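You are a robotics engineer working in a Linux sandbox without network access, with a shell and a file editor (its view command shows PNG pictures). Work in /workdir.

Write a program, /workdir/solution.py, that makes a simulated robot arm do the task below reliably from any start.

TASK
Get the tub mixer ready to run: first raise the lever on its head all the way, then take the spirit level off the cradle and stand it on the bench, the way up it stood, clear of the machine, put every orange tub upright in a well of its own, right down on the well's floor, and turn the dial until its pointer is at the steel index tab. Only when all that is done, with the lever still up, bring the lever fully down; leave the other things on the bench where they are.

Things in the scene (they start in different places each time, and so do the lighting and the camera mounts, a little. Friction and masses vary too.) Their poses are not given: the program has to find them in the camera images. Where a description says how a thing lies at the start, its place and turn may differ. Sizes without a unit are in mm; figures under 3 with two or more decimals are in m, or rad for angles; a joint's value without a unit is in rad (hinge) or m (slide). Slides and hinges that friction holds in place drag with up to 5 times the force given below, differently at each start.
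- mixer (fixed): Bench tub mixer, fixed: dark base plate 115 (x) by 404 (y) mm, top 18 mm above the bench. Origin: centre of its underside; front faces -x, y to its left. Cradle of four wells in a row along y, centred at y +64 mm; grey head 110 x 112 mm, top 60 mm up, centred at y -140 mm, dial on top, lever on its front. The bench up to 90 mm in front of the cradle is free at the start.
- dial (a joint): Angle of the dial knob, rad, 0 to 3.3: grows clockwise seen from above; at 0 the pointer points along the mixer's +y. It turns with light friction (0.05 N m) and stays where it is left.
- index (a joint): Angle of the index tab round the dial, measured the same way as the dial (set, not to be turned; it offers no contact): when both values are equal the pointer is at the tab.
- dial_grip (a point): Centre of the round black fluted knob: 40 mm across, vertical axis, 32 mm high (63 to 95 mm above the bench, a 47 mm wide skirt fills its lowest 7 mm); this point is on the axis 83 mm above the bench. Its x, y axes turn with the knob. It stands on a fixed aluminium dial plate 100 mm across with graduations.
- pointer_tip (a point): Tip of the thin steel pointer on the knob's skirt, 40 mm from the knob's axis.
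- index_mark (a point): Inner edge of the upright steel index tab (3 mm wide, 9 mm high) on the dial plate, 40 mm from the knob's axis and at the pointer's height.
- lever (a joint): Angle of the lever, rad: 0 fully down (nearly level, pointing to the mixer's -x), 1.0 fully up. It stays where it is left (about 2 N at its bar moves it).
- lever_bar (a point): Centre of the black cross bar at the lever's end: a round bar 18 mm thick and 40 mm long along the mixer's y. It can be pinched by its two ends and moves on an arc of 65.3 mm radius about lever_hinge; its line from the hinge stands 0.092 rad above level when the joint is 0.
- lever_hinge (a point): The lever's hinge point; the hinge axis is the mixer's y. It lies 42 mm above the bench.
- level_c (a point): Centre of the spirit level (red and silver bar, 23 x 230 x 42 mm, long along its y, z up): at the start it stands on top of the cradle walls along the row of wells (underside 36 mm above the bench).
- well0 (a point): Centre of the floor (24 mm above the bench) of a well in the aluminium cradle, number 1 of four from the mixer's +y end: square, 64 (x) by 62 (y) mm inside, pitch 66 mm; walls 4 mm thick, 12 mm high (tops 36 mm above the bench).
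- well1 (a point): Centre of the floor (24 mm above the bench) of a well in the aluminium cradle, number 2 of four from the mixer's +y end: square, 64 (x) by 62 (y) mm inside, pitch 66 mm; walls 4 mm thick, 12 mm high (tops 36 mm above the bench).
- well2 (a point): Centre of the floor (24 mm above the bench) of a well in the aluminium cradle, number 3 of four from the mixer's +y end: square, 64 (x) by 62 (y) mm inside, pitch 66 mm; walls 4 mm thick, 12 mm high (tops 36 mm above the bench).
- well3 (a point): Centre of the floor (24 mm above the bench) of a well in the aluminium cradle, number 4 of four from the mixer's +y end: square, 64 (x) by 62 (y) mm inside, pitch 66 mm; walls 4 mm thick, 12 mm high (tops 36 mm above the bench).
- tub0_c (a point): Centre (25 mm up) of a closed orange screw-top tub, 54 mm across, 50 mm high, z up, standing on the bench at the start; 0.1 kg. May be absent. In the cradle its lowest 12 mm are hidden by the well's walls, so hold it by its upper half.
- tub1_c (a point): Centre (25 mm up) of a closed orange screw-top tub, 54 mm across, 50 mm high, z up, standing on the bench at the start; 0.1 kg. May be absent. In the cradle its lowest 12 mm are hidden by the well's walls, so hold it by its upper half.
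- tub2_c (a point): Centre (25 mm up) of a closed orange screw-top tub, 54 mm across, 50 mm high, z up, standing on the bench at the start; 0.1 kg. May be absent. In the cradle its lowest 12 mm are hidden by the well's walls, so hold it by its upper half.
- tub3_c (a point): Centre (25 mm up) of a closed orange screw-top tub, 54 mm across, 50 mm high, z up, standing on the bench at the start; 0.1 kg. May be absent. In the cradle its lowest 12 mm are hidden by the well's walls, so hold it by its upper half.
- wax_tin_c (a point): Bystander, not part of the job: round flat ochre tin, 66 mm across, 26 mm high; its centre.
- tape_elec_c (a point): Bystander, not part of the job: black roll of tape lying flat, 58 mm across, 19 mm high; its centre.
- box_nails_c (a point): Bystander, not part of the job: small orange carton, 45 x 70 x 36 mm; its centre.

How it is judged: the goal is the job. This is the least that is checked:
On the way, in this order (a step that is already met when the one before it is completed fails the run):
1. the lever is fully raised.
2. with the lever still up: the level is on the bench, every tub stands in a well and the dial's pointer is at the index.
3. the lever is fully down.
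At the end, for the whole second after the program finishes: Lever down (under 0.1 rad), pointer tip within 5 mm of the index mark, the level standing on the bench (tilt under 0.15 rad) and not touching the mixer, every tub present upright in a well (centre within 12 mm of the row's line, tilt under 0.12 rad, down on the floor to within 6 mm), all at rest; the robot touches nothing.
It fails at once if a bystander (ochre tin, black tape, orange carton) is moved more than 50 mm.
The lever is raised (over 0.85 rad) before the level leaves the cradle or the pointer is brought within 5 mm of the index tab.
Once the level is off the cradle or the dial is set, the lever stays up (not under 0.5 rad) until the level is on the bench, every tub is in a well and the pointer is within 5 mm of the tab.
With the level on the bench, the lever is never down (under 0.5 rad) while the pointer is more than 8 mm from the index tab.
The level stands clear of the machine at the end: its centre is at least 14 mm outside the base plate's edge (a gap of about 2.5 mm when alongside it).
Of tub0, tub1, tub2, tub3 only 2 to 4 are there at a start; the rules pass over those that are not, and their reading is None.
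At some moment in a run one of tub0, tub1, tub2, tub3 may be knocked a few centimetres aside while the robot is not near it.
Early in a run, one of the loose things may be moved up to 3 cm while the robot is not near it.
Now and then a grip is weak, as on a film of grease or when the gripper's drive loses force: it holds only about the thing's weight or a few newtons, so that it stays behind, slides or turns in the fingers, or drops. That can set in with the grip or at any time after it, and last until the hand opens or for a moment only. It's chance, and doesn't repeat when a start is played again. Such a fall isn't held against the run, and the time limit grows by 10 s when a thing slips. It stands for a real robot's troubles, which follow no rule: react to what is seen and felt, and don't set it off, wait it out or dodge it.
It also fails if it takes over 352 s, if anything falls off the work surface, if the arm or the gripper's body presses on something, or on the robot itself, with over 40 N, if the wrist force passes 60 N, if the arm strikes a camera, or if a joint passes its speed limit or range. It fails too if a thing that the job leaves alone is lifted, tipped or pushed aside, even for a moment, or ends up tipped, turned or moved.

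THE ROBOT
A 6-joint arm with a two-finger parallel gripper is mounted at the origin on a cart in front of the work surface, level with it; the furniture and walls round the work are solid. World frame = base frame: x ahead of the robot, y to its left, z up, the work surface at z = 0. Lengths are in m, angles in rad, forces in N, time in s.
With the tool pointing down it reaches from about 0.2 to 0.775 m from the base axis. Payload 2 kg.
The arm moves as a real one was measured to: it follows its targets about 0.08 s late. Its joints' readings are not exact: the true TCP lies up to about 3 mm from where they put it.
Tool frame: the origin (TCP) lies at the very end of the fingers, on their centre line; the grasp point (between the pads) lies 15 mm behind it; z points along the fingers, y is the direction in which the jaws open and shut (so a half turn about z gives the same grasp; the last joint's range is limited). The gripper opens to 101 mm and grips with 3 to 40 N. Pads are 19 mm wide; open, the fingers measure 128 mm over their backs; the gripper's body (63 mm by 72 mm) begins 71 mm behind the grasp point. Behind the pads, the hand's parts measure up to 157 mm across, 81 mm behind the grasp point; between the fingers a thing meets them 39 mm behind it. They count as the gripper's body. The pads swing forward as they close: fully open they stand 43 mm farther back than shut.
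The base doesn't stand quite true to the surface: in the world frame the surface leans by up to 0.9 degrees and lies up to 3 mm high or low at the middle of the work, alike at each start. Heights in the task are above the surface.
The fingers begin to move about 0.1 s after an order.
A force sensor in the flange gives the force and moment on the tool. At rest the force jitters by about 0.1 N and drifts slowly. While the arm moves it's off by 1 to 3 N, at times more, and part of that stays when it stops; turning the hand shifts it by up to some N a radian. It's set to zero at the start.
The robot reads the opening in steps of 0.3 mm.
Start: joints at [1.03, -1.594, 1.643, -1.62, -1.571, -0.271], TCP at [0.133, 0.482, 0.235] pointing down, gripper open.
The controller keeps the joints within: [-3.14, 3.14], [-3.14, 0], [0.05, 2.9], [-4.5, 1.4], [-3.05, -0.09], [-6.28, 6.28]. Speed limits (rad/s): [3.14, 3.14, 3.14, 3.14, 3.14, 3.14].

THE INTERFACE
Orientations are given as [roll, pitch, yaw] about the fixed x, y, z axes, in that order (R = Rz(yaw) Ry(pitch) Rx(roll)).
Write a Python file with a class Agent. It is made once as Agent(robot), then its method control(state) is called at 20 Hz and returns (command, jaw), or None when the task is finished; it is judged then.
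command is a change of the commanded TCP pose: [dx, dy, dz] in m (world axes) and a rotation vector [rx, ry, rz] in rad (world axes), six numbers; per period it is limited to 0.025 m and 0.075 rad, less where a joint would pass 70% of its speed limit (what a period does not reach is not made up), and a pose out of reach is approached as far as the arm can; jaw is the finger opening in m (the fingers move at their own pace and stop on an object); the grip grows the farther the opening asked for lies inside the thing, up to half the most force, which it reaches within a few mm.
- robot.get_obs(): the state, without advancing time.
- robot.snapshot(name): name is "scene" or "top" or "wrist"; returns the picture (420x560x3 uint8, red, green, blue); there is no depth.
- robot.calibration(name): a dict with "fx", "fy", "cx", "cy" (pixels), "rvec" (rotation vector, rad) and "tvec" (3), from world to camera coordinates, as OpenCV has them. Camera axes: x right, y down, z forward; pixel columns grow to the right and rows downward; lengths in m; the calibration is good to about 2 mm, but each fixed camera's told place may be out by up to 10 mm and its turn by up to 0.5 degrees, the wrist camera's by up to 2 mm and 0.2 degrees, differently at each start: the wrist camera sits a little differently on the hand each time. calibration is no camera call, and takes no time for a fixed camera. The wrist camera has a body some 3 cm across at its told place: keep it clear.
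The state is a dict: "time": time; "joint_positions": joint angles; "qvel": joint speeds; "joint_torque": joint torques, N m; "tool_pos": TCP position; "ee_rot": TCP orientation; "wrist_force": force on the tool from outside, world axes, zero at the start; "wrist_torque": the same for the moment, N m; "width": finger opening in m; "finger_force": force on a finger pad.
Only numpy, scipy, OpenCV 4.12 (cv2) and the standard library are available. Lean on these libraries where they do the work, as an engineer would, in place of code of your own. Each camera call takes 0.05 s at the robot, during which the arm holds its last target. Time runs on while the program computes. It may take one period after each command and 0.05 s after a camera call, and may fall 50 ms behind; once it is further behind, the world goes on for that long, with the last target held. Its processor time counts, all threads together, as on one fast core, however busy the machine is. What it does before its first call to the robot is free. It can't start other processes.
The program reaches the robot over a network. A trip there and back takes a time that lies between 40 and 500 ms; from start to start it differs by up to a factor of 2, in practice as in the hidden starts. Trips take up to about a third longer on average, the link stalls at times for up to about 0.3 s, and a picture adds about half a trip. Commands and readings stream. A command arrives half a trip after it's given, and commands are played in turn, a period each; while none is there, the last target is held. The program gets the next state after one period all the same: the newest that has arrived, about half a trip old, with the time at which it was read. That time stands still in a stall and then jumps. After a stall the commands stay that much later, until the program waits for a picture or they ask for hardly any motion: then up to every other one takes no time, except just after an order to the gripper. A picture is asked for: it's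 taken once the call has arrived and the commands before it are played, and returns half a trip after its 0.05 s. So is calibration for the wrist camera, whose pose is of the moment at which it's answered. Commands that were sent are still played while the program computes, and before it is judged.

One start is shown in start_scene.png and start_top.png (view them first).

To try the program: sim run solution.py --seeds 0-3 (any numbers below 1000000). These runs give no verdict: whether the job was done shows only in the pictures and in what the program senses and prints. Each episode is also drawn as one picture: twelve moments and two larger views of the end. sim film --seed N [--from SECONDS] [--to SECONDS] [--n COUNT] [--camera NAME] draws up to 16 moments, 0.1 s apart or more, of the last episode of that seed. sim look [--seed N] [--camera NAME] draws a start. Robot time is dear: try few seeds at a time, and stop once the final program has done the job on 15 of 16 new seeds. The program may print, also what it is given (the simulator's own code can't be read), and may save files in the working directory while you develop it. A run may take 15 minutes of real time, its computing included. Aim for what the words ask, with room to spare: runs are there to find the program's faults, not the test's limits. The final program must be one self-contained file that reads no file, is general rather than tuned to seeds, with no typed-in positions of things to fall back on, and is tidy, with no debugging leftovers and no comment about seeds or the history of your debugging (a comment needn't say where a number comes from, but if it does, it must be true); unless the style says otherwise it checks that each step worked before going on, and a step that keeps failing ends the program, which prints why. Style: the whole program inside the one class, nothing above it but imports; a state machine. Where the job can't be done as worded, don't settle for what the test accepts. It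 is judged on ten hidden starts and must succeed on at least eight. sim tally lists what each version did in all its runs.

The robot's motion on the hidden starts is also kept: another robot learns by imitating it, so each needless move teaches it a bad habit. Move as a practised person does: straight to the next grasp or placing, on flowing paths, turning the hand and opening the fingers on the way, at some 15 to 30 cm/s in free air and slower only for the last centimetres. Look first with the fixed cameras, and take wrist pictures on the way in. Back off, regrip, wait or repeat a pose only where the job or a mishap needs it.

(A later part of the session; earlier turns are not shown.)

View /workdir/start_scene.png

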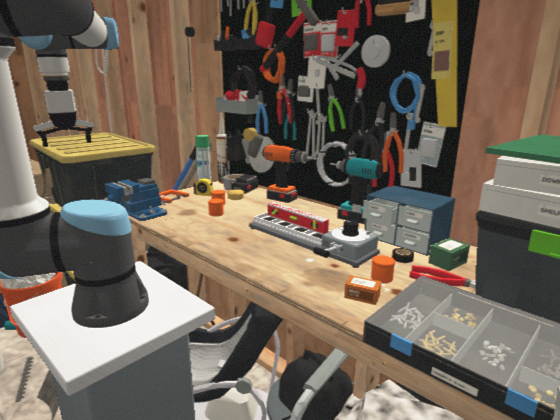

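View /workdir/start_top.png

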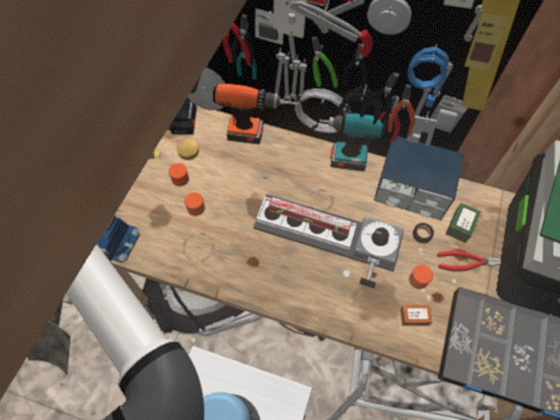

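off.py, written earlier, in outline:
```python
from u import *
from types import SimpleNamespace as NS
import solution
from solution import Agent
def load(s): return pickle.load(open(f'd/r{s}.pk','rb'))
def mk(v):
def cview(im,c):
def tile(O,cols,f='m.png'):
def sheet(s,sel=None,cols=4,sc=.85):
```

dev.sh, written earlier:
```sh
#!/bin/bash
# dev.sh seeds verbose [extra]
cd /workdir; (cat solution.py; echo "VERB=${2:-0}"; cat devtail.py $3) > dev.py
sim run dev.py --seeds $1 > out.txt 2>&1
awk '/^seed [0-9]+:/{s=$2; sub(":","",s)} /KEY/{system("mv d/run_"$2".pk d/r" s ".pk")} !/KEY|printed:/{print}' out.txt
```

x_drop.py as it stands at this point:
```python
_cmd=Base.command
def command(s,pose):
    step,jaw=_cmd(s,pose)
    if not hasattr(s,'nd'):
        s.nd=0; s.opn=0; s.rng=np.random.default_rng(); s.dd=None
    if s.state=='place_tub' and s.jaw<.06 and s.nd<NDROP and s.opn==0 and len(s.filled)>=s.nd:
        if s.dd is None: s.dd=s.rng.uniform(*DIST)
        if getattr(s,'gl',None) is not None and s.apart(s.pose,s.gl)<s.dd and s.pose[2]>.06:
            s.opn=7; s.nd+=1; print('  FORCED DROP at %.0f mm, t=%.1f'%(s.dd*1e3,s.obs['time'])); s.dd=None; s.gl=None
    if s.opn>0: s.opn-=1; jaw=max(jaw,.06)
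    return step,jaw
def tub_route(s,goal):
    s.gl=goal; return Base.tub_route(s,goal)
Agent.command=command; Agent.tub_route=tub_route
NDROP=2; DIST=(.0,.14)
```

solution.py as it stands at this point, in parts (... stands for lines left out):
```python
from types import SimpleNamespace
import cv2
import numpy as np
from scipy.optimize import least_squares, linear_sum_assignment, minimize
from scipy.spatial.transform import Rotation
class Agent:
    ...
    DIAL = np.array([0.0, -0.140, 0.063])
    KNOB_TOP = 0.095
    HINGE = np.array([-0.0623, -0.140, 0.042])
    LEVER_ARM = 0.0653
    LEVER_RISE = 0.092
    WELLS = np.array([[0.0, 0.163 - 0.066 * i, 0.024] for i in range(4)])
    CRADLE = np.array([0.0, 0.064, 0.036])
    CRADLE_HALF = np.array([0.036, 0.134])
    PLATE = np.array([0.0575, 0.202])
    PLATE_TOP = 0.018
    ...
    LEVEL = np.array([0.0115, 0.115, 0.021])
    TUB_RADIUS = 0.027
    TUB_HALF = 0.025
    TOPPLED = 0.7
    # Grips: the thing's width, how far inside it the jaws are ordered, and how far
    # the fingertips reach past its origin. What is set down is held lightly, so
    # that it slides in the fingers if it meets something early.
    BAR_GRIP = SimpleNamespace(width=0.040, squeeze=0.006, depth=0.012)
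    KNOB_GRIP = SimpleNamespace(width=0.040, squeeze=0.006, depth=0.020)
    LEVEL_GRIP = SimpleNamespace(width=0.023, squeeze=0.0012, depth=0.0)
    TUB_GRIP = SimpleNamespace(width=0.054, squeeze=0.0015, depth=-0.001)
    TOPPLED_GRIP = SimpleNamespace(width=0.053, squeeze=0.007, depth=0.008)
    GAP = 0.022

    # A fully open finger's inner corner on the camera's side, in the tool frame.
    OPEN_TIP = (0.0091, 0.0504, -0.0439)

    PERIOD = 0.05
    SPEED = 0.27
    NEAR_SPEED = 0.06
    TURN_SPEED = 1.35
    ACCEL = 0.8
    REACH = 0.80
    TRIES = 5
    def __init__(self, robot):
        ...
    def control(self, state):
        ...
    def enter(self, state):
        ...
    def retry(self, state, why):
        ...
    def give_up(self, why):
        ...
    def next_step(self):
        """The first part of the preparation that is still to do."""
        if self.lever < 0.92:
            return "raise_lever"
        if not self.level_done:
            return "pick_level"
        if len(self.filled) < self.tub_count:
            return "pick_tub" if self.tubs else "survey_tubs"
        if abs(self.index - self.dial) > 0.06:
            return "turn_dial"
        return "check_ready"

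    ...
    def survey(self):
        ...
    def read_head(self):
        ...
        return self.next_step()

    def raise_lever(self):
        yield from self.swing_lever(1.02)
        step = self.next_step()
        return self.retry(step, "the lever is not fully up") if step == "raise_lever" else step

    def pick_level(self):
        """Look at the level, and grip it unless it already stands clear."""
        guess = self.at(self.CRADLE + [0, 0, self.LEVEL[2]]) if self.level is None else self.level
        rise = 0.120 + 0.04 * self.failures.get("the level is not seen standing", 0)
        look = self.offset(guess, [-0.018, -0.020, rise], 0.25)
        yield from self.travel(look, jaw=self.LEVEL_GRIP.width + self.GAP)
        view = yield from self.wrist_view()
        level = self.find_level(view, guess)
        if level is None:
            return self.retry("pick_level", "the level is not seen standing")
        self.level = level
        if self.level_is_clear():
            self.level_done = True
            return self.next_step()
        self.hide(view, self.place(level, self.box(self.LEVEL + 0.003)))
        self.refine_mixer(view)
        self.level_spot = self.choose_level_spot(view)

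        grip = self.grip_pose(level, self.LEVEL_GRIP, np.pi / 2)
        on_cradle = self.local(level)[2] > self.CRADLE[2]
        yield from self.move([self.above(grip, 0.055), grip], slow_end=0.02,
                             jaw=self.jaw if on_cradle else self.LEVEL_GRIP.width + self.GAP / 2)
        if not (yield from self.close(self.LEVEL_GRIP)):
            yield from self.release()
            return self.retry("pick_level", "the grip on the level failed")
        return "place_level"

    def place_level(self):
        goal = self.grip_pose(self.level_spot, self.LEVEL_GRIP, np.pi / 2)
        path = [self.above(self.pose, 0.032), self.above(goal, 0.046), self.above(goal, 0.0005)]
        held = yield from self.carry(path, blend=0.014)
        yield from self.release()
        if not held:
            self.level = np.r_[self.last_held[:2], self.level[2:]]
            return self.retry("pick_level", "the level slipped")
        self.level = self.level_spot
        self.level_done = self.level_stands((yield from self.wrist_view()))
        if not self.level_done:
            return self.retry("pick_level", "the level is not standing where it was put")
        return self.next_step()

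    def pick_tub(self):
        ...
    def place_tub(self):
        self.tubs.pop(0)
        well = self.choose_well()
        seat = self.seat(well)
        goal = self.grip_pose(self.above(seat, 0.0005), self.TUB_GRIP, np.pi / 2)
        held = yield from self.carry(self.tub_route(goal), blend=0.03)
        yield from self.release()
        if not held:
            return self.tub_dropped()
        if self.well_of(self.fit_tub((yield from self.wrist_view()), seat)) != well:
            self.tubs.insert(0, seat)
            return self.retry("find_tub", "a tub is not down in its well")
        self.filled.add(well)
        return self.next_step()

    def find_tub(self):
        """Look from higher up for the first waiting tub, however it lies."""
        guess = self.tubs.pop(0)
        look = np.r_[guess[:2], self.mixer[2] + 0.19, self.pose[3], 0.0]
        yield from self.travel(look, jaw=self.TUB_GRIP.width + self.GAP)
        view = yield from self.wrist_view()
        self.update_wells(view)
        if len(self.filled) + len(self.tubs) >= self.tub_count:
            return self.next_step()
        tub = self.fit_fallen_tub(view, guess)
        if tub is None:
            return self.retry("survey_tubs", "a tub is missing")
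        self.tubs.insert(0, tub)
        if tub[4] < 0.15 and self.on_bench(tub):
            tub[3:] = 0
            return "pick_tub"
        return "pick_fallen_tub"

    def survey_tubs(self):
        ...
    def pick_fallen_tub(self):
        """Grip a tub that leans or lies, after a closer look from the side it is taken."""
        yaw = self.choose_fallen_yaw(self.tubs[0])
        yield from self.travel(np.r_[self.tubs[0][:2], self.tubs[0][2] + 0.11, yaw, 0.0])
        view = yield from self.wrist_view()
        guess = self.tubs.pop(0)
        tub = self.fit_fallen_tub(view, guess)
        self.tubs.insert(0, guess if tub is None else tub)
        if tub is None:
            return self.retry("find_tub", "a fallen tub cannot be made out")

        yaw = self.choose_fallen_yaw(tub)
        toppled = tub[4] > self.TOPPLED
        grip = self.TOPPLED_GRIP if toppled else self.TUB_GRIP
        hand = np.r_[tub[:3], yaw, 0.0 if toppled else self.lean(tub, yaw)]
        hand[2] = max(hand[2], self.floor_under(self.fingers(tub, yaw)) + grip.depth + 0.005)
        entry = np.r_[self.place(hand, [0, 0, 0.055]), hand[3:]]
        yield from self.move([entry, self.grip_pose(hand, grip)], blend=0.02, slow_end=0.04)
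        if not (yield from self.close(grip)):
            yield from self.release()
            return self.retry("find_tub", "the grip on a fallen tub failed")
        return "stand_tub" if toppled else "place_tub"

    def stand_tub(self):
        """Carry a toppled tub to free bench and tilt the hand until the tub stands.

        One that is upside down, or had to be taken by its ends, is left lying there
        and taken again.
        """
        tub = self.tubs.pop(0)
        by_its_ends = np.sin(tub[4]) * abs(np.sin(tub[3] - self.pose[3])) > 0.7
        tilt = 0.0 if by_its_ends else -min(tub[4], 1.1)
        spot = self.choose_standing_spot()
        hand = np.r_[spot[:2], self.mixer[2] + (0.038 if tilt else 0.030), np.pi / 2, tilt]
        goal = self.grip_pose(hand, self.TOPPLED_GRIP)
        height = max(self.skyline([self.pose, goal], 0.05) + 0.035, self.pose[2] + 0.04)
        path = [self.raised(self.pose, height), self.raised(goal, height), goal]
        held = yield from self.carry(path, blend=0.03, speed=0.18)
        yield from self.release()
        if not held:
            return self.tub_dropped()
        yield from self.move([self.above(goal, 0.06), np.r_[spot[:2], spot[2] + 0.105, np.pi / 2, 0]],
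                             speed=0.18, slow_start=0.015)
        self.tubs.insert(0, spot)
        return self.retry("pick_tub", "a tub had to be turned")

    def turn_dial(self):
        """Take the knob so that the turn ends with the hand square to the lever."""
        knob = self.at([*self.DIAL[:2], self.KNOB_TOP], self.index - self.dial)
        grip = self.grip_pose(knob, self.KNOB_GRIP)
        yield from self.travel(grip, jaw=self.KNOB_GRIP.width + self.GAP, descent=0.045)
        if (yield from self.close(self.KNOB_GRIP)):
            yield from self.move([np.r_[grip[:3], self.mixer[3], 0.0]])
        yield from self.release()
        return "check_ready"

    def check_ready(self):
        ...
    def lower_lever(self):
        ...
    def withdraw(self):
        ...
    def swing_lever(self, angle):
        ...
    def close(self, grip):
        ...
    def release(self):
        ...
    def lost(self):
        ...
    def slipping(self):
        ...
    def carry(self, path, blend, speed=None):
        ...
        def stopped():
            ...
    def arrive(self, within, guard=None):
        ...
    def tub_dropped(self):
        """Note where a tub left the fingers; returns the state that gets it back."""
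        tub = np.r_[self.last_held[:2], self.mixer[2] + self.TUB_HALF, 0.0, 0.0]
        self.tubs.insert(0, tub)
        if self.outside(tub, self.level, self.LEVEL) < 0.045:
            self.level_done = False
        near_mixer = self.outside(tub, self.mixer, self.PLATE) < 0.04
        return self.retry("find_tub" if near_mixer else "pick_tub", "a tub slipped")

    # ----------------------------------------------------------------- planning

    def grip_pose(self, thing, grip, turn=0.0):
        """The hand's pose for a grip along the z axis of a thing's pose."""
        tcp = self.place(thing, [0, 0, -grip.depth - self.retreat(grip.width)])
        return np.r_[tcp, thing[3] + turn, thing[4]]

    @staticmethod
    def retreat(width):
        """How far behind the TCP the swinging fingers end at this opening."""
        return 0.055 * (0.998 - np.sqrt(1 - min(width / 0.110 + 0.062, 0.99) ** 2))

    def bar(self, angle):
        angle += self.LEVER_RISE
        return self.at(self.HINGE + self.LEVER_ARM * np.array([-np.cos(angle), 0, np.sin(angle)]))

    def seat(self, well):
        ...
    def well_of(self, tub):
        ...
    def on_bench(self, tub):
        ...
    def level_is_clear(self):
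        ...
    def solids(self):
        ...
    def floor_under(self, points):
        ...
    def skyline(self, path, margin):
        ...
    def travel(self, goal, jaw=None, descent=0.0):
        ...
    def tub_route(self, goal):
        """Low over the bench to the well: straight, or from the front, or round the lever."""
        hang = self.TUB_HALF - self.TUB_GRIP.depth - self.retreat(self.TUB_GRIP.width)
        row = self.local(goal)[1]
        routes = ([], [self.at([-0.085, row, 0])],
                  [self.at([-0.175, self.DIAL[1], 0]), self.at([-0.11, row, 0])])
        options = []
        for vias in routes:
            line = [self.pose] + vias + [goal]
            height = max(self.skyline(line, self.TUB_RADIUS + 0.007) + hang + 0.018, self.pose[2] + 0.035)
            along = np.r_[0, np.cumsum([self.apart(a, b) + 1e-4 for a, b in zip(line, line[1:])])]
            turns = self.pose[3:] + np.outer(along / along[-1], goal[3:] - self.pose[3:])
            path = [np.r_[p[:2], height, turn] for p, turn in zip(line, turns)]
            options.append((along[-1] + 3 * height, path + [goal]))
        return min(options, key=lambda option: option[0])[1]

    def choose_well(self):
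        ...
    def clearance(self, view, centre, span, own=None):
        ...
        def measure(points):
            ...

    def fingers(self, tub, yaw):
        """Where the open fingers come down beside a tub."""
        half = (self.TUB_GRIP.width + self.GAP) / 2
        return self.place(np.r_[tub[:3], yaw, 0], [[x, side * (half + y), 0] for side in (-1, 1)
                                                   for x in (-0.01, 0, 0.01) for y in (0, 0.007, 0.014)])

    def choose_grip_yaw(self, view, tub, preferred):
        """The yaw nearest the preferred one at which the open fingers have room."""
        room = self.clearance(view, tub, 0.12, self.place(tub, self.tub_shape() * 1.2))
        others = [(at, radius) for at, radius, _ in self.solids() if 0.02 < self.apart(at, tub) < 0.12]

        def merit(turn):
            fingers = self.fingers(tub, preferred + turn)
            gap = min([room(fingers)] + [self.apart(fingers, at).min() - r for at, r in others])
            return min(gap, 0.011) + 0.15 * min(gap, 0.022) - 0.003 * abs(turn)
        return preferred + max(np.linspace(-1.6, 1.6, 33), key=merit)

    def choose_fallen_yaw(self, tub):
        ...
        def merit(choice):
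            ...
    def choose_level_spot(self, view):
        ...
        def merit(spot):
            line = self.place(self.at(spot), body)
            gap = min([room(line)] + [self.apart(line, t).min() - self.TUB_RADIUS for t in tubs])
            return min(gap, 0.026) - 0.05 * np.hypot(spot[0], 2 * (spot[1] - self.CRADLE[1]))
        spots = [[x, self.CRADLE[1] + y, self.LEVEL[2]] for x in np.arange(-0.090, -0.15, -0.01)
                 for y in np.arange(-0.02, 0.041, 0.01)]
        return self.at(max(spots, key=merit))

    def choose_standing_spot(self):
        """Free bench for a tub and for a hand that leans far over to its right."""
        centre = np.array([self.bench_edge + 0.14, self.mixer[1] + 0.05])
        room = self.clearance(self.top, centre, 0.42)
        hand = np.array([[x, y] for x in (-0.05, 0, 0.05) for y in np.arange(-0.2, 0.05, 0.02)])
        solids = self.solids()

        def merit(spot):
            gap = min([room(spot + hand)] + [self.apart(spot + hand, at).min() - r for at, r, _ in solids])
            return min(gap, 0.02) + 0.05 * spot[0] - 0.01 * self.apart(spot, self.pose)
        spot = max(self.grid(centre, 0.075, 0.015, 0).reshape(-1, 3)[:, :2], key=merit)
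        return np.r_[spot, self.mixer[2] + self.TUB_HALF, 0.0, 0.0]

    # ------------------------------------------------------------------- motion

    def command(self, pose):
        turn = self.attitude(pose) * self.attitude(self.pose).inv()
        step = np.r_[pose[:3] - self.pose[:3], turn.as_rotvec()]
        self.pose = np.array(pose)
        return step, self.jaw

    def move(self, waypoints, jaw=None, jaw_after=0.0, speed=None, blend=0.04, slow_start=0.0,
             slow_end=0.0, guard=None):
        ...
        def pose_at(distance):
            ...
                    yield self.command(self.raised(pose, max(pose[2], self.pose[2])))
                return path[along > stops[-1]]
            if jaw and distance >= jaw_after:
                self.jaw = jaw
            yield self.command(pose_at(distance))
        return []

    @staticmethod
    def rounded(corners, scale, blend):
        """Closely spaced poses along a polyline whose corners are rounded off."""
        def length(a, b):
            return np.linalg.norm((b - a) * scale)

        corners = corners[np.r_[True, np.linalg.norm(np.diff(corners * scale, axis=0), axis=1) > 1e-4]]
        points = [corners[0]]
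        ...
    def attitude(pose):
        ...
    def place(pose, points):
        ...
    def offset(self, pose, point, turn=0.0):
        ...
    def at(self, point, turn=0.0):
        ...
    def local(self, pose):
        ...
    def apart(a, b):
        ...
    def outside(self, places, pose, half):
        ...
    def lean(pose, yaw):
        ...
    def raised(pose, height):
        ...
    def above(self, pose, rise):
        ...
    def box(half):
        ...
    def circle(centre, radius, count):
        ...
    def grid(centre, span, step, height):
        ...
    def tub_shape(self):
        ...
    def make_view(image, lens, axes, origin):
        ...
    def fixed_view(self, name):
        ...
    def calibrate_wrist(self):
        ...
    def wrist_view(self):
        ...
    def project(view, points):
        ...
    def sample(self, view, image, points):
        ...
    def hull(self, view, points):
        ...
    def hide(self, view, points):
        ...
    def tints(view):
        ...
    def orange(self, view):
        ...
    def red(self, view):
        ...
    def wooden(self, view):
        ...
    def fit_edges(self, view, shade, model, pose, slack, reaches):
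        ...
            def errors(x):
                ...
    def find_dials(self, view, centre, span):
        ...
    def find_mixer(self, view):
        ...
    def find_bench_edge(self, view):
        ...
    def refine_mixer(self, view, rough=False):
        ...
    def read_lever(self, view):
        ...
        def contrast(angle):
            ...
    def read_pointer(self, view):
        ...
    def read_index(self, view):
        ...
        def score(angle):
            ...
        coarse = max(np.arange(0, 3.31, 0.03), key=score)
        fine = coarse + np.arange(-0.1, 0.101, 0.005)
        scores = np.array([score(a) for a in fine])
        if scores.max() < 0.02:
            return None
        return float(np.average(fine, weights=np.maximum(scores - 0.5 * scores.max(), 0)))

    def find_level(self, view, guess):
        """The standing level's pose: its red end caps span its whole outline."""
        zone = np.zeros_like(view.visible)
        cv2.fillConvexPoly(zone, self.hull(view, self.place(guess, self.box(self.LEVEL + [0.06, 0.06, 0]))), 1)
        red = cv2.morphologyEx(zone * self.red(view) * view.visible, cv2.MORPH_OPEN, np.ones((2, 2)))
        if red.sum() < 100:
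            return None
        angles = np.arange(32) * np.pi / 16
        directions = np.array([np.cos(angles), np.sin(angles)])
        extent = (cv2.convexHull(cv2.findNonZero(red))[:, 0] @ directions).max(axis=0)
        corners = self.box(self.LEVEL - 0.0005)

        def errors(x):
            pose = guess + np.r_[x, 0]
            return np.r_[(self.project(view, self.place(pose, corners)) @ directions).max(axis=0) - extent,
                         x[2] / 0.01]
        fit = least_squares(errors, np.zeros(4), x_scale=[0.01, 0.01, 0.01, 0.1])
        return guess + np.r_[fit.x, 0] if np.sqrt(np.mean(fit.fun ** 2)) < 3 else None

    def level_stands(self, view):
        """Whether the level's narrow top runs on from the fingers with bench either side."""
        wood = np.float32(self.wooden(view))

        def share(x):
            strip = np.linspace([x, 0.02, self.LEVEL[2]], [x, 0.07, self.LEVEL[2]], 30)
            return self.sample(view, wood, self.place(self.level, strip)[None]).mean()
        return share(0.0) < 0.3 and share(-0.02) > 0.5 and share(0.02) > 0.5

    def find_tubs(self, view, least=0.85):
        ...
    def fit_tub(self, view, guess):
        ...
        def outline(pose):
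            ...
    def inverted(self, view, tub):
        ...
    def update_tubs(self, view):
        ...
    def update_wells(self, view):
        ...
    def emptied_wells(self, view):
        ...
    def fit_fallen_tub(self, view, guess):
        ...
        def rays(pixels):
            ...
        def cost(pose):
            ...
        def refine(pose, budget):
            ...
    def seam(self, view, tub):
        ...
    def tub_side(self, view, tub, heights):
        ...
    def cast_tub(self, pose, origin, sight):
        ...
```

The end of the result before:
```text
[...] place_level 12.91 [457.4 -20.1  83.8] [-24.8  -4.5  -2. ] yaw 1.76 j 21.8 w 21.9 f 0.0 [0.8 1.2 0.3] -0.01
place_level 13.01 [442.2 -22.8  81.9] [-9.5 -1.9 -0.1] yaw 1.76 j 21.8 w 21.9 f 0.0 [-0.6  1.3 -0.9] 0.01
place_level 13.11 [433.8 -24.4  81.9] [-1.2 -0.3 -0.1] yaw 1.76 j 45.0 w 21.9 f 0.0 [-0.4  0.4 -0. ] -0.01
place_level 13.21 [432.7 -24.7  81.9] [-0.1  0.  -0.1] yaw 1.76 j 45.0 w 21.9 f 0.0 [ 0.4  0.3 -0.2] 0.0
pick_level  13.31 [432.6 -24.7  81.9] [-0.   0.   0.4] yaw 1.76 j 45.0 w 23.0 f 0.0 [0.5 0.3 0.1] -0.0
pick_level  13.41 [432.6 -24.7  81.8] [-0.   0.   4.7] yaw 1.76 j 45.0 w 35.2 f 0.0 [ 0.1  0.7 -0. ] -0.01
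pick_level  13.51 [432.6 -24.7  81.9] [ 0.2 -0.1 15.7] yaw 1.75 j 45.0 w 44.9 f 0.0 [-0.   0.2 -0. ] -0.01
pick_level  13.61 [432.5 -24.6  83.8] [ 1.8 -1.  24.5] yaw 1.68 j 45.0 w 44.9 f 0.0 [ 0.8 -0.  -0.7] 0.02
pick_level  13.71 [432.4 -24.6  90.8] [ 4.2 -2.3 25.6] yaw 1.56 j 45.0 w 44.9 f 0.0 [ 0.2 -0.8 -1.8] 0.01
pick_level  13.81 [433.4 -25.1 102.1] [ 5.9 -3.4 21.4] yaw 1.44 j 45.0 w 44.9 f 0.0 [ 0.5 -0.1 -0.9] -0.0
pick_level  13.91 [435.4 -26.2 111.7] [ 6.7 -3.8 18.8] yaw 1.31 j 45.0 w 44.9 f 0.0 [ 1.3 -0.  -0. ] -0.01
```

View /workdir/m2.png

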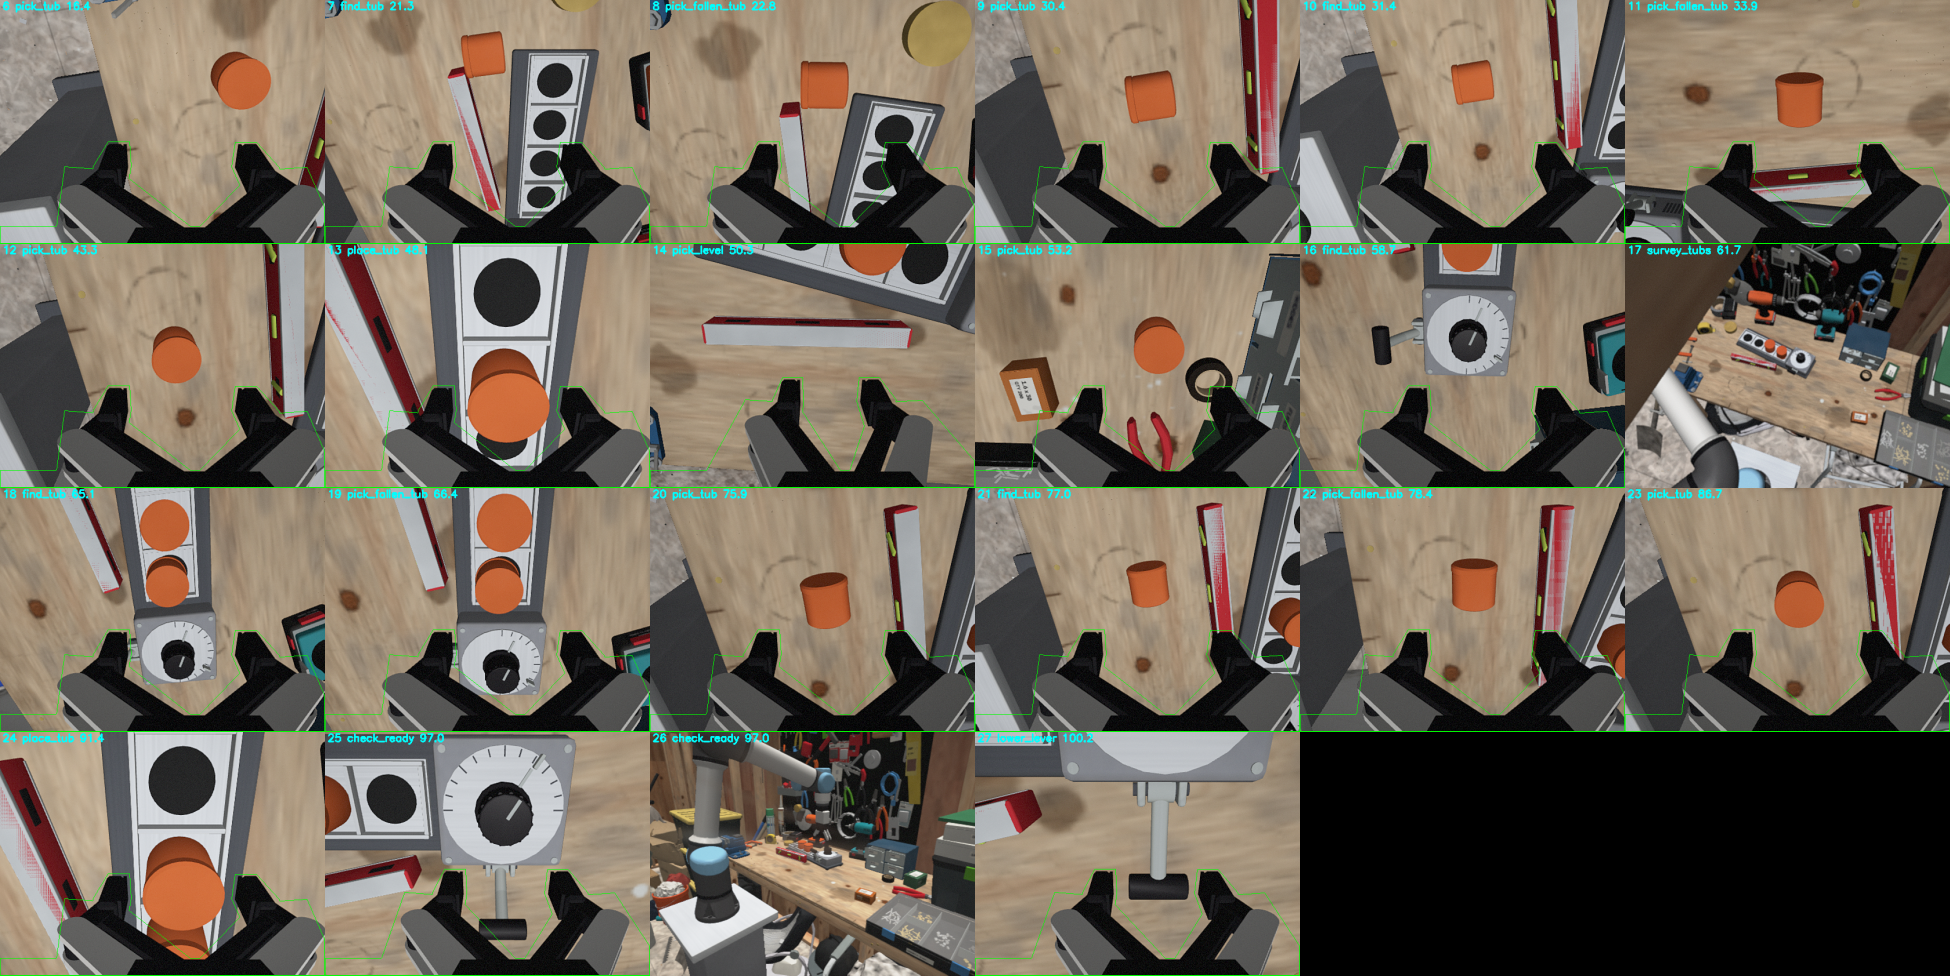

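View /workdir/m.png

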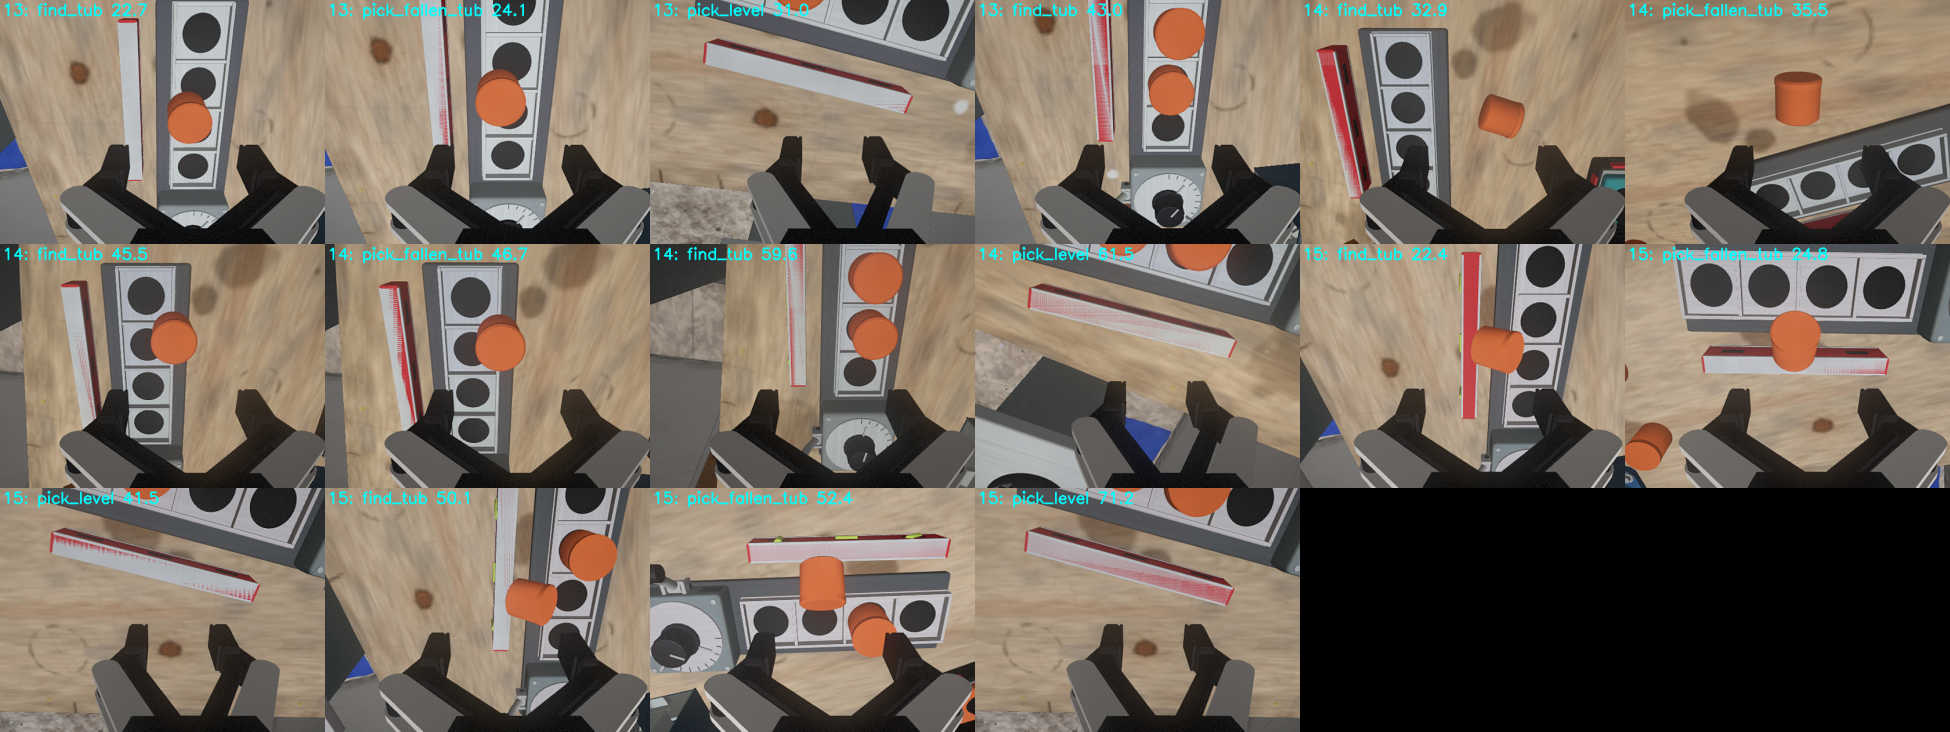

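```bash
cd /workdir; python3 - <<'E'
from off import *
for s in (12,14,15):
    L=load(s)['log']; print(s,[round(L[i+8][1]['width']*1e3,1) for i in range(1,len(L)) if L[i][0]=='stand_tub' and L[i-1][0]!='stand_tub'])
trace(13,57.5,58.2,2)
exec(open('ed.py').read())
rep("    TOPPLED_GRIP = SimpleNamespace(width=0.053, squeeze=0.007, depth=0.008)\n","")
between("        yaw = self.choose_fallen_yaw(tub)\n","    def turn_dial",'''        yaw = self.choose_fallen_yaw(tub)
        toppled = tub[4] > self.TOPPLED
        room = tub[2] - self.floor_under(self.fingers(tub, yaw)) - 0.005
        grip = SimpleNamespace(
            width=2 * self.TUB_HALF if self.by_its_ends(tub, yaw) else self.TUB_GRIP.width,
            squeeze=self.TUB_GRIP.squeeze, depth=min(0.008 if toppled else self.TUB_GRIP.depth, room))
        hand = np.r_[tub[:3], yaw, 0.0 if toppled else self.lean(tub, yaw)]
        entry = np.r_[self.place(hand, [0, 0, 0.055]), hand[3:]]
        yield from self.move([entry, self.grip_pose(hand, grip)], blend=0.02, slow_end=0.04)
        if not (yield from self.close(grip)):
            yield from self.release()
            return self.retry("find_tub", "the grip on a fallen tub failed")
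        return "stand_tub" if toppled else "place_tub"

    def stand_tub(self):
        """Carry a toppled tub to free bench and tilt the hand until the tub stands.

        One that is upside down, or had to be taken by its ends, is left lying there
        and taken again.
        """
        tub = self.tubs.pop(0)
        tilt = 0.0 if self.by_its_ends(tub, self.pose[3]) else -min(tub[4], 1.1)
        lid_yaw = np.pi / 2 + (0.0 if tilt else tub[3] - self.pose[3])
        spot = self.choose_standing_spot()
        hand = np.r_[spot[:2], self.mixer[2] + (0.039 if tilt else 0.033), np.pi / 2, tilt]
        goal = self.grip_pose(hand, self.grip)
        height = max(self.skyline([self.pose, goal], 0.05) + 0.04, self.pose[2] + 0.04)
        path = [self.raised(self.pose, height), self.raised(goal, height), goal]
        held = yield from self.carry(path, blend=0.03, speed=0.18)
        yield from self.release()
        if not held:
            return self.tub_dropped()
        yield from self.move([self.above(goal, 0.06), np.r_[spot[:2], spot[2] + 0.105, np.pi / 2, 0]],
                             speed=0.18, slow_start=0.015)
        if tub[4] + tilt > 1.0:
            self.tubs.insert(0, np.r_[spot[:3], lid_yaw, np.pi / 2])
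            return self.retry("pick_fallen_tub", "a tub needs a second turn")
        self.tubs.insert(0, spot)
        return self.retry("pick_tub", "a tub had toppled")

''')
rep("        yield from self.travel(np.r_[self.tubs[0][:2], self.tubs[0][2] + 0.11, yaw, 0.0])\n",
"        look = np.r_[self.tubs[0][:2], self.tubs[0][2] + 0.105, yaw, 0.0]\n        yield from self.travel(look, jaw=self.TUB_GRIP.width + self.GAP)\n")
rep("goal = self.grip_pose(self.above(seat, 0.0005), self.TUB_GRIP, np.pi / 2)","goal = self.grip_pose(self.above(seat, 0.0005), self.grip, np.pi / 2)")
rep("hang = self.TUB_HALF - self.TUB_GRIP.depth - self.retreat(self.TUB_GRIP.width)","hang = self.TUB_HALF - self.grip.depth - self.retreat(self.grip.width)")
rep('''    def choose_grip_yaw(''','''    @staticmethod
    def by_its_ends(tub, yaw):
        return tub[4] > Agent.TOPPLED and np.sin(tub[4]) * abs(np.sin(tub[3] - yaw)) > 0.64

    def choose_grip_yaw(''')
s=s.replace('''    @staticmethod
    def by_its_ends(tub, yaw):
        return tub[4] > Agent.TOPPLED and''','''    def by_its_ends(self, tub, yaw):
        """Whether a hand at this yaw takes a toppled tub by its lid and bottom."""
        return tub[4] > self.TOPPLED and''')
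between("    def choose_standing_spot","    # ------------------------------------------------------------------- motion",'''    def choose_standing_spot(self):
        """Free bench for a tub and for a hand that leans far over to its right."""
        centre = np.array([self.bench_edge + 0.26, self.mixer[1] + 0.1])
        room = self.clearance(self.top, centre, 0.46)
        hand = np.array([[x, y] for x in (-0.05, 0, 0.05) for y in np.arange(-0.2, 0.05, 0.02)])
        places, radii, _ = map(np.array, zip(*self.solids()))

        def gap(points):
            return min(room(points), (self.apart(points[:, None], places) - radii).min())

        def merit(spot):
            return (min(gap(spot + hand), 0.02) + min(gap(spot[None]), 0.06)
                    + 0.1 * min(spot[0] - self.bench_edge, 0.12) - 0.015 * self.apart(spot, self.pose))
        spots = self.grid(centre, 0.2, 0.02, 0).reshape(-1, 3)[:, :2]
        spot = max(spots[np.linalg.norm(spots, axis=1) < self.REACH - 0.12], key=merit)
        return np.r_[spot, self.mixer[2] + self.TUB_HALF, 0.0, 0.0]

''')
rep('''        self.update_wells(view)
''','''        self.update_wells(view)
        level = self.find_level(view, self.level)
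        if level is not None:
            self.level = level
            self.level_done = self.level_is_clear()
''')
rep('''        tub = np.r_[self.last_held[:2], self.mixer[2] + self.TUB_HALF, 0.0, 0.0]
        self.tubs.insert(0, tub)
        if self.outside(tub, self.level, self.LEVEL) < 0.045:
            self.level_done = False
        near_mixer = self.outside(tub, self.mixer, self.PLATE) < 0.04
''','''        flight = np.linspace(self.last_held, self.pose[:3], 5)
        self.tubs.insert(0, np.r_[flight[2, :2], self.mixer[2] + self.TUB_HALF, 0.0, 0.0])
        if self.outside(flight, self.level, self.LEVEL).min() < 0.03 and self.pose[2] > 0.06:
            self.level_done = False
        near_mixer = self.outside(flight, self.mixer, self.PLATE).min() < 0.03
''')
rep(" < 0.03 and self.pose[2] > 0.06:"," < 0.03:")
save()
E
cat > x_ldrop.py <<'E'
_cmd=Base.command
def command(s,pose):
    step,jaw=_cmd(s,pose)
    if not hasattr(s,'nd'):
        s.nd=0; s.opn=0; s.tick=0; s.dd=int(np.random.default_rng().integers(9,40))
    if s.state=='place_level' and s.nd==0:
        s.tick+=1
        if s.tick==s.dd: s.opn=6; s.nd=1; print('  FORCED DROP',s.dd,s.local(s.pose).round(3),s.obs['time'])
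    if s.opn>0: s.opn-=1; jaw=max(jaw,.027)
    return step,jaw
Agent.command=command
def pt(s):
    yield s.command(s.pose); return 'withdraw'
Agent.pick_tub=pt
E
./dev.sh 16-21 1 x_ldrop.py | grep -E "seed.*:|peaks|DROP|again|Stopped|Trace|Error|HIGH|find_level|stands"
```

```text
12 [49.7, 52.8, 53.1, 52.5]
14 [52.8]
15 [52.8, 52.8]
place_tub   57.52 [558.9 -72.5  65.9] [  0.1  -0.  -15.4] yaw 1.45 j 52.5 w 52.8 f 8.1 [ 0.8 -0.4  0.3] 0.02
place_tub   57.62 [559.6 -72.8  60.8] [ -0.6   0.3 -10.3] yaw 1.45 j 52.5 w 52.8 f 9.7 [-2.1  0.4 19.7] -0.0
place_tub   57.73 [560.1 -73.   55.6] [-1.1  0.5 -5.1] yaw 1.45 j 76.0 w 53.1 f 11.8 [-2.9 -0.3 23.7] -0.0
place_tub   57.83 [560.1 -73.   52.5] [-1.2  0.5 -2. ] yaw 1.45 j 76.0 w 53.1 f 12.7 [-2.7  0.8 25.6] 0.01
place_tub   57.92 [560.2 -73.   52.4] [-1.2  0.5 -1.9] yaw 1.45 j 76.0 w 53.1 f 12.7 [-3.6  0.9 25.9] 0.0
place_tub   58.02 [559.2 -72.6  51.1] [-0.2  0.1 -0.6] yaw 1.45 j 76.0 w 60.2 f 0.0 [-0.1 -0.1  0.3] 0.0
seed 16: ran (20.11 s, 0.32 s of it while the program computed)
  peaks (forces smoothed over 0.04 s; joint_speed as a share of its limit): {'wrist_N': 12.23, 'joint_speed': 0.41}
    10.53   find_level [ 0.5937  0.1015  0.0584 -0.0455  0.    ]
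      FORCED DROP 38 [-0.09   0.044  0.029] 14.8583
    the level slipped; trying again
    17.78   find_level [ 0.5002  0.1029  0.0209 -0.0777  0.    ]
seed 17: ran (21.98 s, 0.29 s of it while the program computed)
  peaks (forces smoothed over 0.04 s; joint_speed as a share of its limit): {'wrist_N': 12.87, 'joint_speed': 0.4}
    10.15   find_level [ 0.5907 -0.0468  0.058  -0.0613  0.    ]
      FORCED DROP 21 [-0.09   0.064  0.065] 13.5
    the level slipped; trying again
    16.21   find_level None
    the level is not seen standing; trying again
    17.10   find_level None
    the level is not seen standing; trying again
    17.98   find_level None
    the level is not seen standing; trying again
    18.86   find_level None
    the level is not seen standing; trying again
    19.75   find_level [ 0.4679 -0.0343  0.0179 -0.0726  0.    ]
seed 18: stopped at 14.87 s: the force at the wrist passed 60 N (14.87 s, 0.32 s of it while the program computed)
  peaks (forces smoothed over 0.04 s; joint_speed as a share of its limit): {'wrist_N': 62.3, 'joint_speed': 0.4}
    10.38   find_level [ 0.648   0.1073  0.0575 -0.2054  0.    ]
      FORCED DROP 31 [-0.09   0.064  0.051] 14.325
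    HIGH place_level 14.7833 [-4. -1. 30.] 15.127617883304207
seed 19: ran (21.6 s, 0.28 s of it while the program computed)
  peaks (forces smoothed over 0.04 s; joint_speed as a share of its limit): {'wrist_N': 11.42, 'joint_speed': 0.4}
    10.12   find_level [ 0.6432  0.0765  0.0578 -0.2212  0.    ]
      FORCED DROP 22 [-0.09   0.064  0.065] 13.6667
    the level slipped; trying again
    16.57   find_level None
    the level is not seen standing; trying again
    17.48   find_level None
    the level is not seen standing; trying again
    18.41   find_level None
    the level is not seen standing; trying again
    19.32   find_level [ 0.5214  0.0988  0.0201 -0.2264  0.    ]
seed 20: ran (21.84 s, 0.3 s of it while the program computed)
  peaks (forces smoothed over 0.04 s; joint_speed as a share of its limit): {'wrist_N': 22.29, 'joint_speed': 0.41}
    9.94   find_level [0.6252 0.1545 0.0584 0.056  0.    ]
      FORCED DROP 9 [-0.007  0.052  0.083] 12.7917
    the level slipped; trying again
    15.78   find_level None
    the level is not seen standing; trying again
    16.70   find_level None
    the level is not seen standing; trying again
    17.69   find_level None
    the level is not seen standing; trying again
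    18.64   find_level None
    the level is not seen standing; trying again
    19.60   find_level None
    Stopped, job not done: the level is not seen standing
seed 21: ran (18.35 s, 0.29 s of it while the program computed)
  peaks (forces smoothed over 0.04 s; joint_speed as a share of its limit): {'wrist_N': 12.37, 'joint_speed': 0.4}
    9.74   find_level [ 0.6394  0.1356  0.0571 -0.2456  0.    ]
      FORCED DROP 25 [-0.09   0.064  0.063] 13.3
    the level slipped; trying again
    16.12   find_level [ 0.5454  0.1349  0.021  -0.2834  0.    ]
seed 16 drawn, picture: /workdir/pics/film_64_16.png
seed 17 drawn, picture: /workdir/pics/film_64_17.png
seed 18 drawn, picture: /workdir/pics/film_64_18.png
seed 19 drawn, picture: /workdir/pics/film_64_19.png
seed 20 drawn, picture: /workdir/pics/film_64_20.png
seed 21 drawn, picture: /workdir/pics/film_64_21.png
```

```bash
cd /workdir; sim film --seed 18 --from 14.4 --to 14.87 --n 4 --camera wrist; python3 -c "
from off import *
tile([load(s)['views'][i]['im'][...,::-1] for s in (17,19,20) for i in (5,7,9) if i<len(load(s)['views'])],3)"
```

View /workdir/m.png

```text
picture: /workdir/pics/part_2_18.png
```

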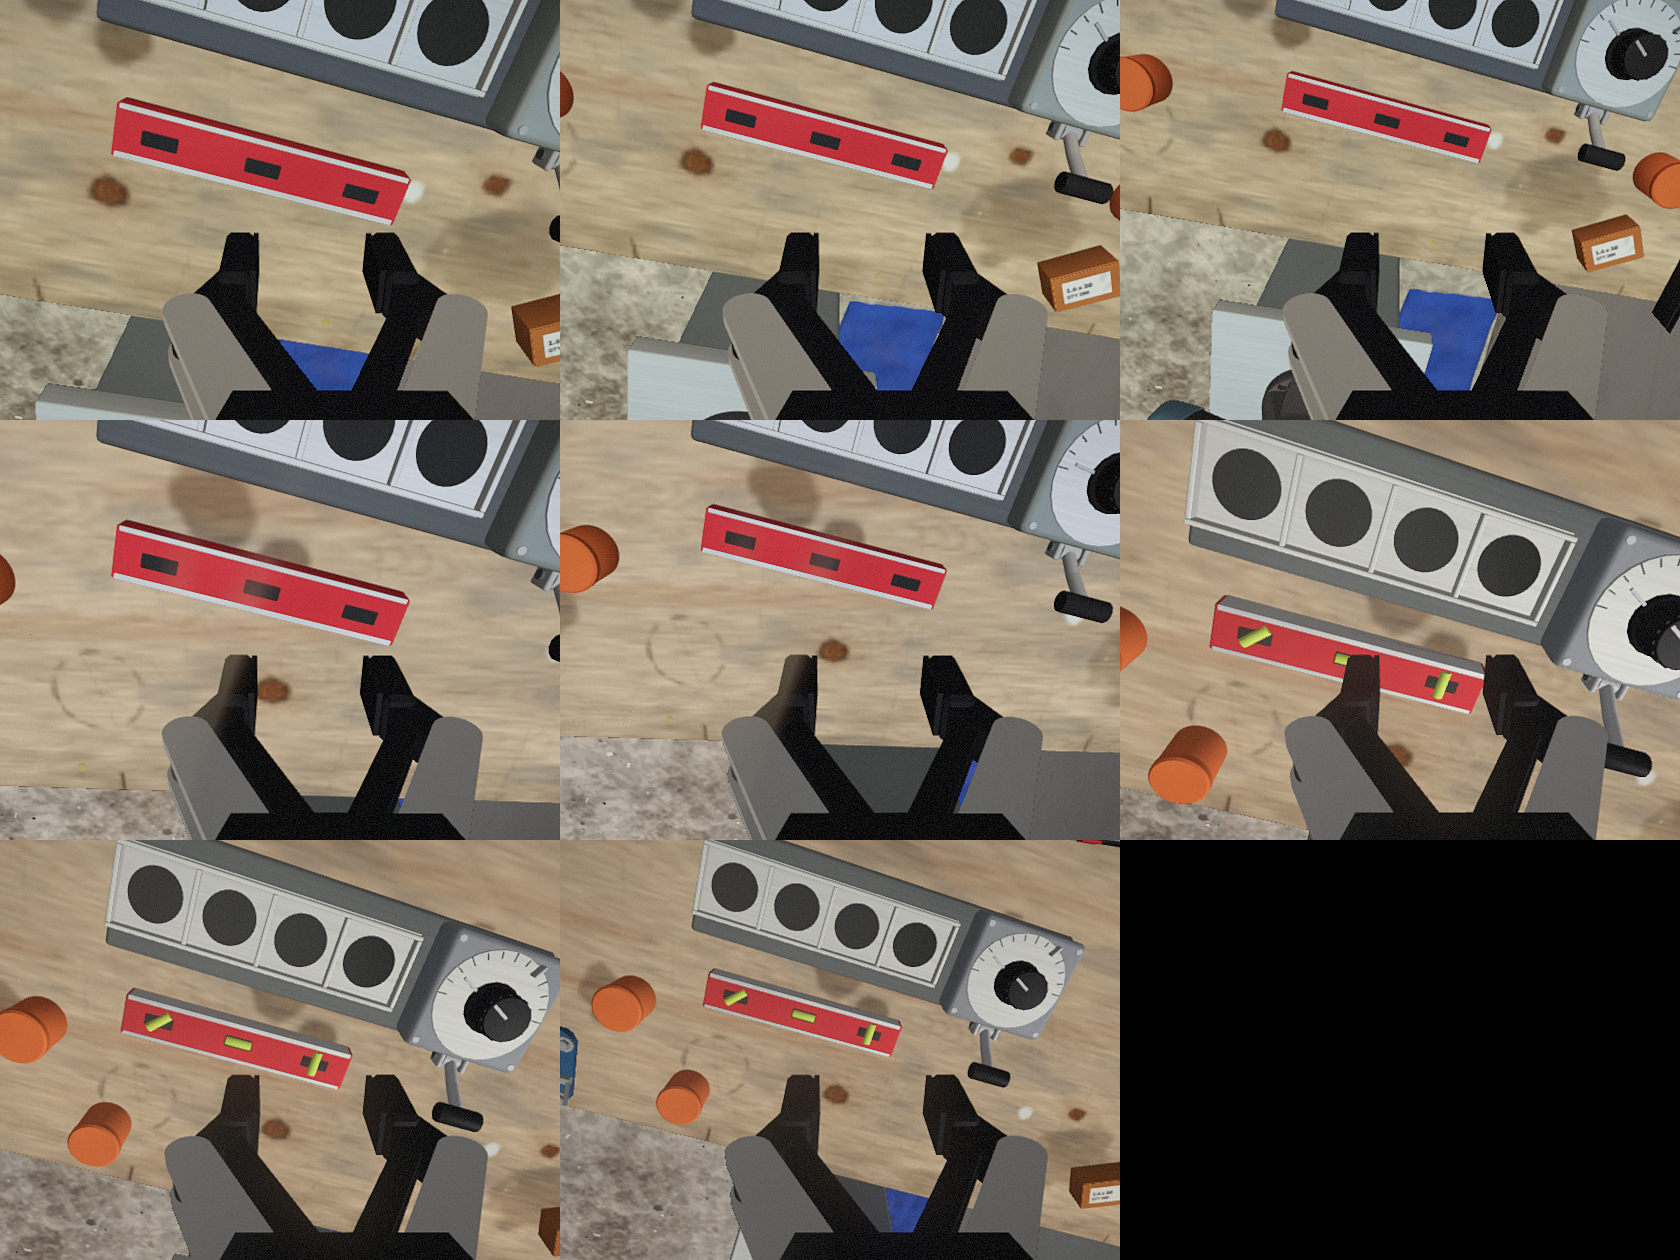

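```bash
cd /workdir; python3 - <<'E'
exec(open('ed.py').read())
between("    def find_level(","    def level_stands",'''    def find_level(self, view, guess):
        """The level's pose, or None, and whether it stands; its red ends span its outline."""
        zone = np.zeros_like(view.visible)
        around = self.place(guess, self.box(self.LEVEL + [0.07, 0.06, 0]))
        cv2.fillConvexPoly(zone, self.hull(view, around), 1)
        red = cv2.morphologyEx(zone * self.red(view) * view.visible, cv2.MORPH_OPEN, np.ones((2, 2)))
        if red.sum() < 100:
            return None, False
        angles = np.arange(32) * np.pi / 16
        directions = np.array([np.cos(angles), np.sin(angles)])
        extent = (cv2.convexHull(cv2.findNonZero(red))[:, 0] @ directions).max(axis=0)

        def errors(x, half):
            corners = self.project(view, self.place(guess + np.r_[x, 0], self.box(half - 0.0005)))
            return np.r_[(corners @ directions).max(axis=0) - extent, x[2] / 0.01]
        standing, lying = (least_squares(errors, np.zeros(4), x_scale=[0.01, 0.01, 0.01, 0.1], args=[half])
                           for half in (self.LEVEL, self.LEVEL[::-1]))
        best = min(standing, lying, key=lambda fit: fit.cost)
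        pose = guess + np.r_[best.x, 0]
        if np.sqrt(np.mean(best.fun ** 2)) > 3 or self.local(pose)[2] < 0:
            return None, False
        return pose, best is standing

''')
rep('''        level = self.find_level(view, guess)
        if level is None:
            return self.retry("pick_level", "the level is not seen standing")
''','''        level, stands = self.find_level(view, guess)
        if level is None:
            return self.retry("pick_level", "the level cannot be made out")
        if not stands:
            return self.give_up("the level has fallen on its side, and this hand cannot stand it up")
''')
rep('self.failures.get("the level is not seen standing", 0)','self.failures.get("the level cannot be made out", 0)')
rep('''        level = self.find_level(view, self.level)
        if level is not None:
''','''        level, stands = self.find_level(view, self.level)
        if stands:
''')
rep('''        path = [self.above(self.pose, 0.032), self.above(goal, 0.046), self.above(goal, 0.0005)]
        held = yield from self.carry(path, blend=0.014)
''','''        path = [self.above(self.pose, 0.032), self.above(goal, 0.020), self.above(goal, 0.0005)]
        start, end = self.local(self.pose)[0], self.local(goal)[0]
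        if start > -0.04:
            past_wall = path[0] + (path[1] - path[0]) * (start + 0.05) / (start - end)
            path.insert(1, self.raised(past_wall, path[0][2] - 0.004))
        held = yield from self.carry(path, blend=0.014)
''')
rep("squeeze=self.TUB_GRIP.squeeze, depth=min","squeeze=0.002, depth=min")
save()
E
cat > t7.py <<'E'
from off import *
import inspect,textwrap
exec(textwrap.dedent(inspect.getsource(Agent.find_level)).replace("return pose, best is standing","return pose[2].round(4),round(standing.cost**.5/4,1),round(lying.cost**.5/4,1)"))
from scipy.optimize import least_squares
for s in list(range(1,18))+[19,20,21]:
  print(s,end=' ')
  for v in load(s)['views']:
    if v['state'] in('pick_level','find_tub'):
      A,w=mk(v); g=A.at(A.CRADLE+[0,0,.021]) if A.level is None else A.level
      print(v['state'][0],*find_level(A,w,g),end=' | ')
  print()
E
python3 t7.py
```

```text
1 p 0.0579 1.0 7.2 | 
2 p 0.0575 0.9 7.3 | 
3 p 0.0583 0.9 7.1 | 
4 p 0.058 0.8 7.2 | 
5 p 0.0581 0.8 6.9 | 
6 p 0.0574 0.8 7.4 | 
7 p 0.0571 0.9 7.0 | 
8 p 0.0578 0.9 7.3 | p 0.0585 0.7 7.0 | 
9 p 0.0574 1.1 7.5 | 
10 p 0.0586 0.7 6.8 | f None False | p 0.0204 1.2 7.3 | f None False | f None False | f None False | f None False | f None False | 
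11 p 0.0575 0.7 6.8 | f None False | 
12 p 0.0584 0.7 6.9 | f 0.0126 2.2 7.0 | f None False | p 0.0215 1.1 6.8 | f None False | f None False | f None False | 
13 p 0.0572 0.9 7.1 | f 0.0152 2.8 7.8 | p 0.0215 0.9 7.2 | f None False | 
14 p 0.0577 0.9 7.2 | p 0.0583 1.0 7.1 | p 0.0584 0.9 7.1 | f 0.0165 2.2 5.6 | f None False | f None False | p 0.021 1.4 7.6 | 
15 p 0.0586 0.9 7.2 | f 0.02 1.1 7.2 | p 0.0213 1.1 7.3 | f None False | p 0.0212 1.3 7.4 | 
16 p 0.0584 1.0 7.2 | p 0.0209 1.4 7.0 | 
17 p 0.058 0.8 7.0 | p 0.0105 4.1 1.2 | p 0.0088 3.5 1.4 | p 0.0083 3.5 1.2 | p 0.0065 3.1 1.4 | p 0.0029 2.6 1.6 | 
19 p 0.0578 0.8 7.0 | p 0.0114 4.2 1.1 | p 0.0107 3.8 1.1 | p 0.0087 3.3 1.3 | p 0.0074 2.9 1.5 | 
20 p 0.0584 0.8 7.0 | p None False | p None False | p None False | p None False | p None False | 
21 p 0.0571 0.8 7.3 | p 0.021 1.1 6.8 |
```

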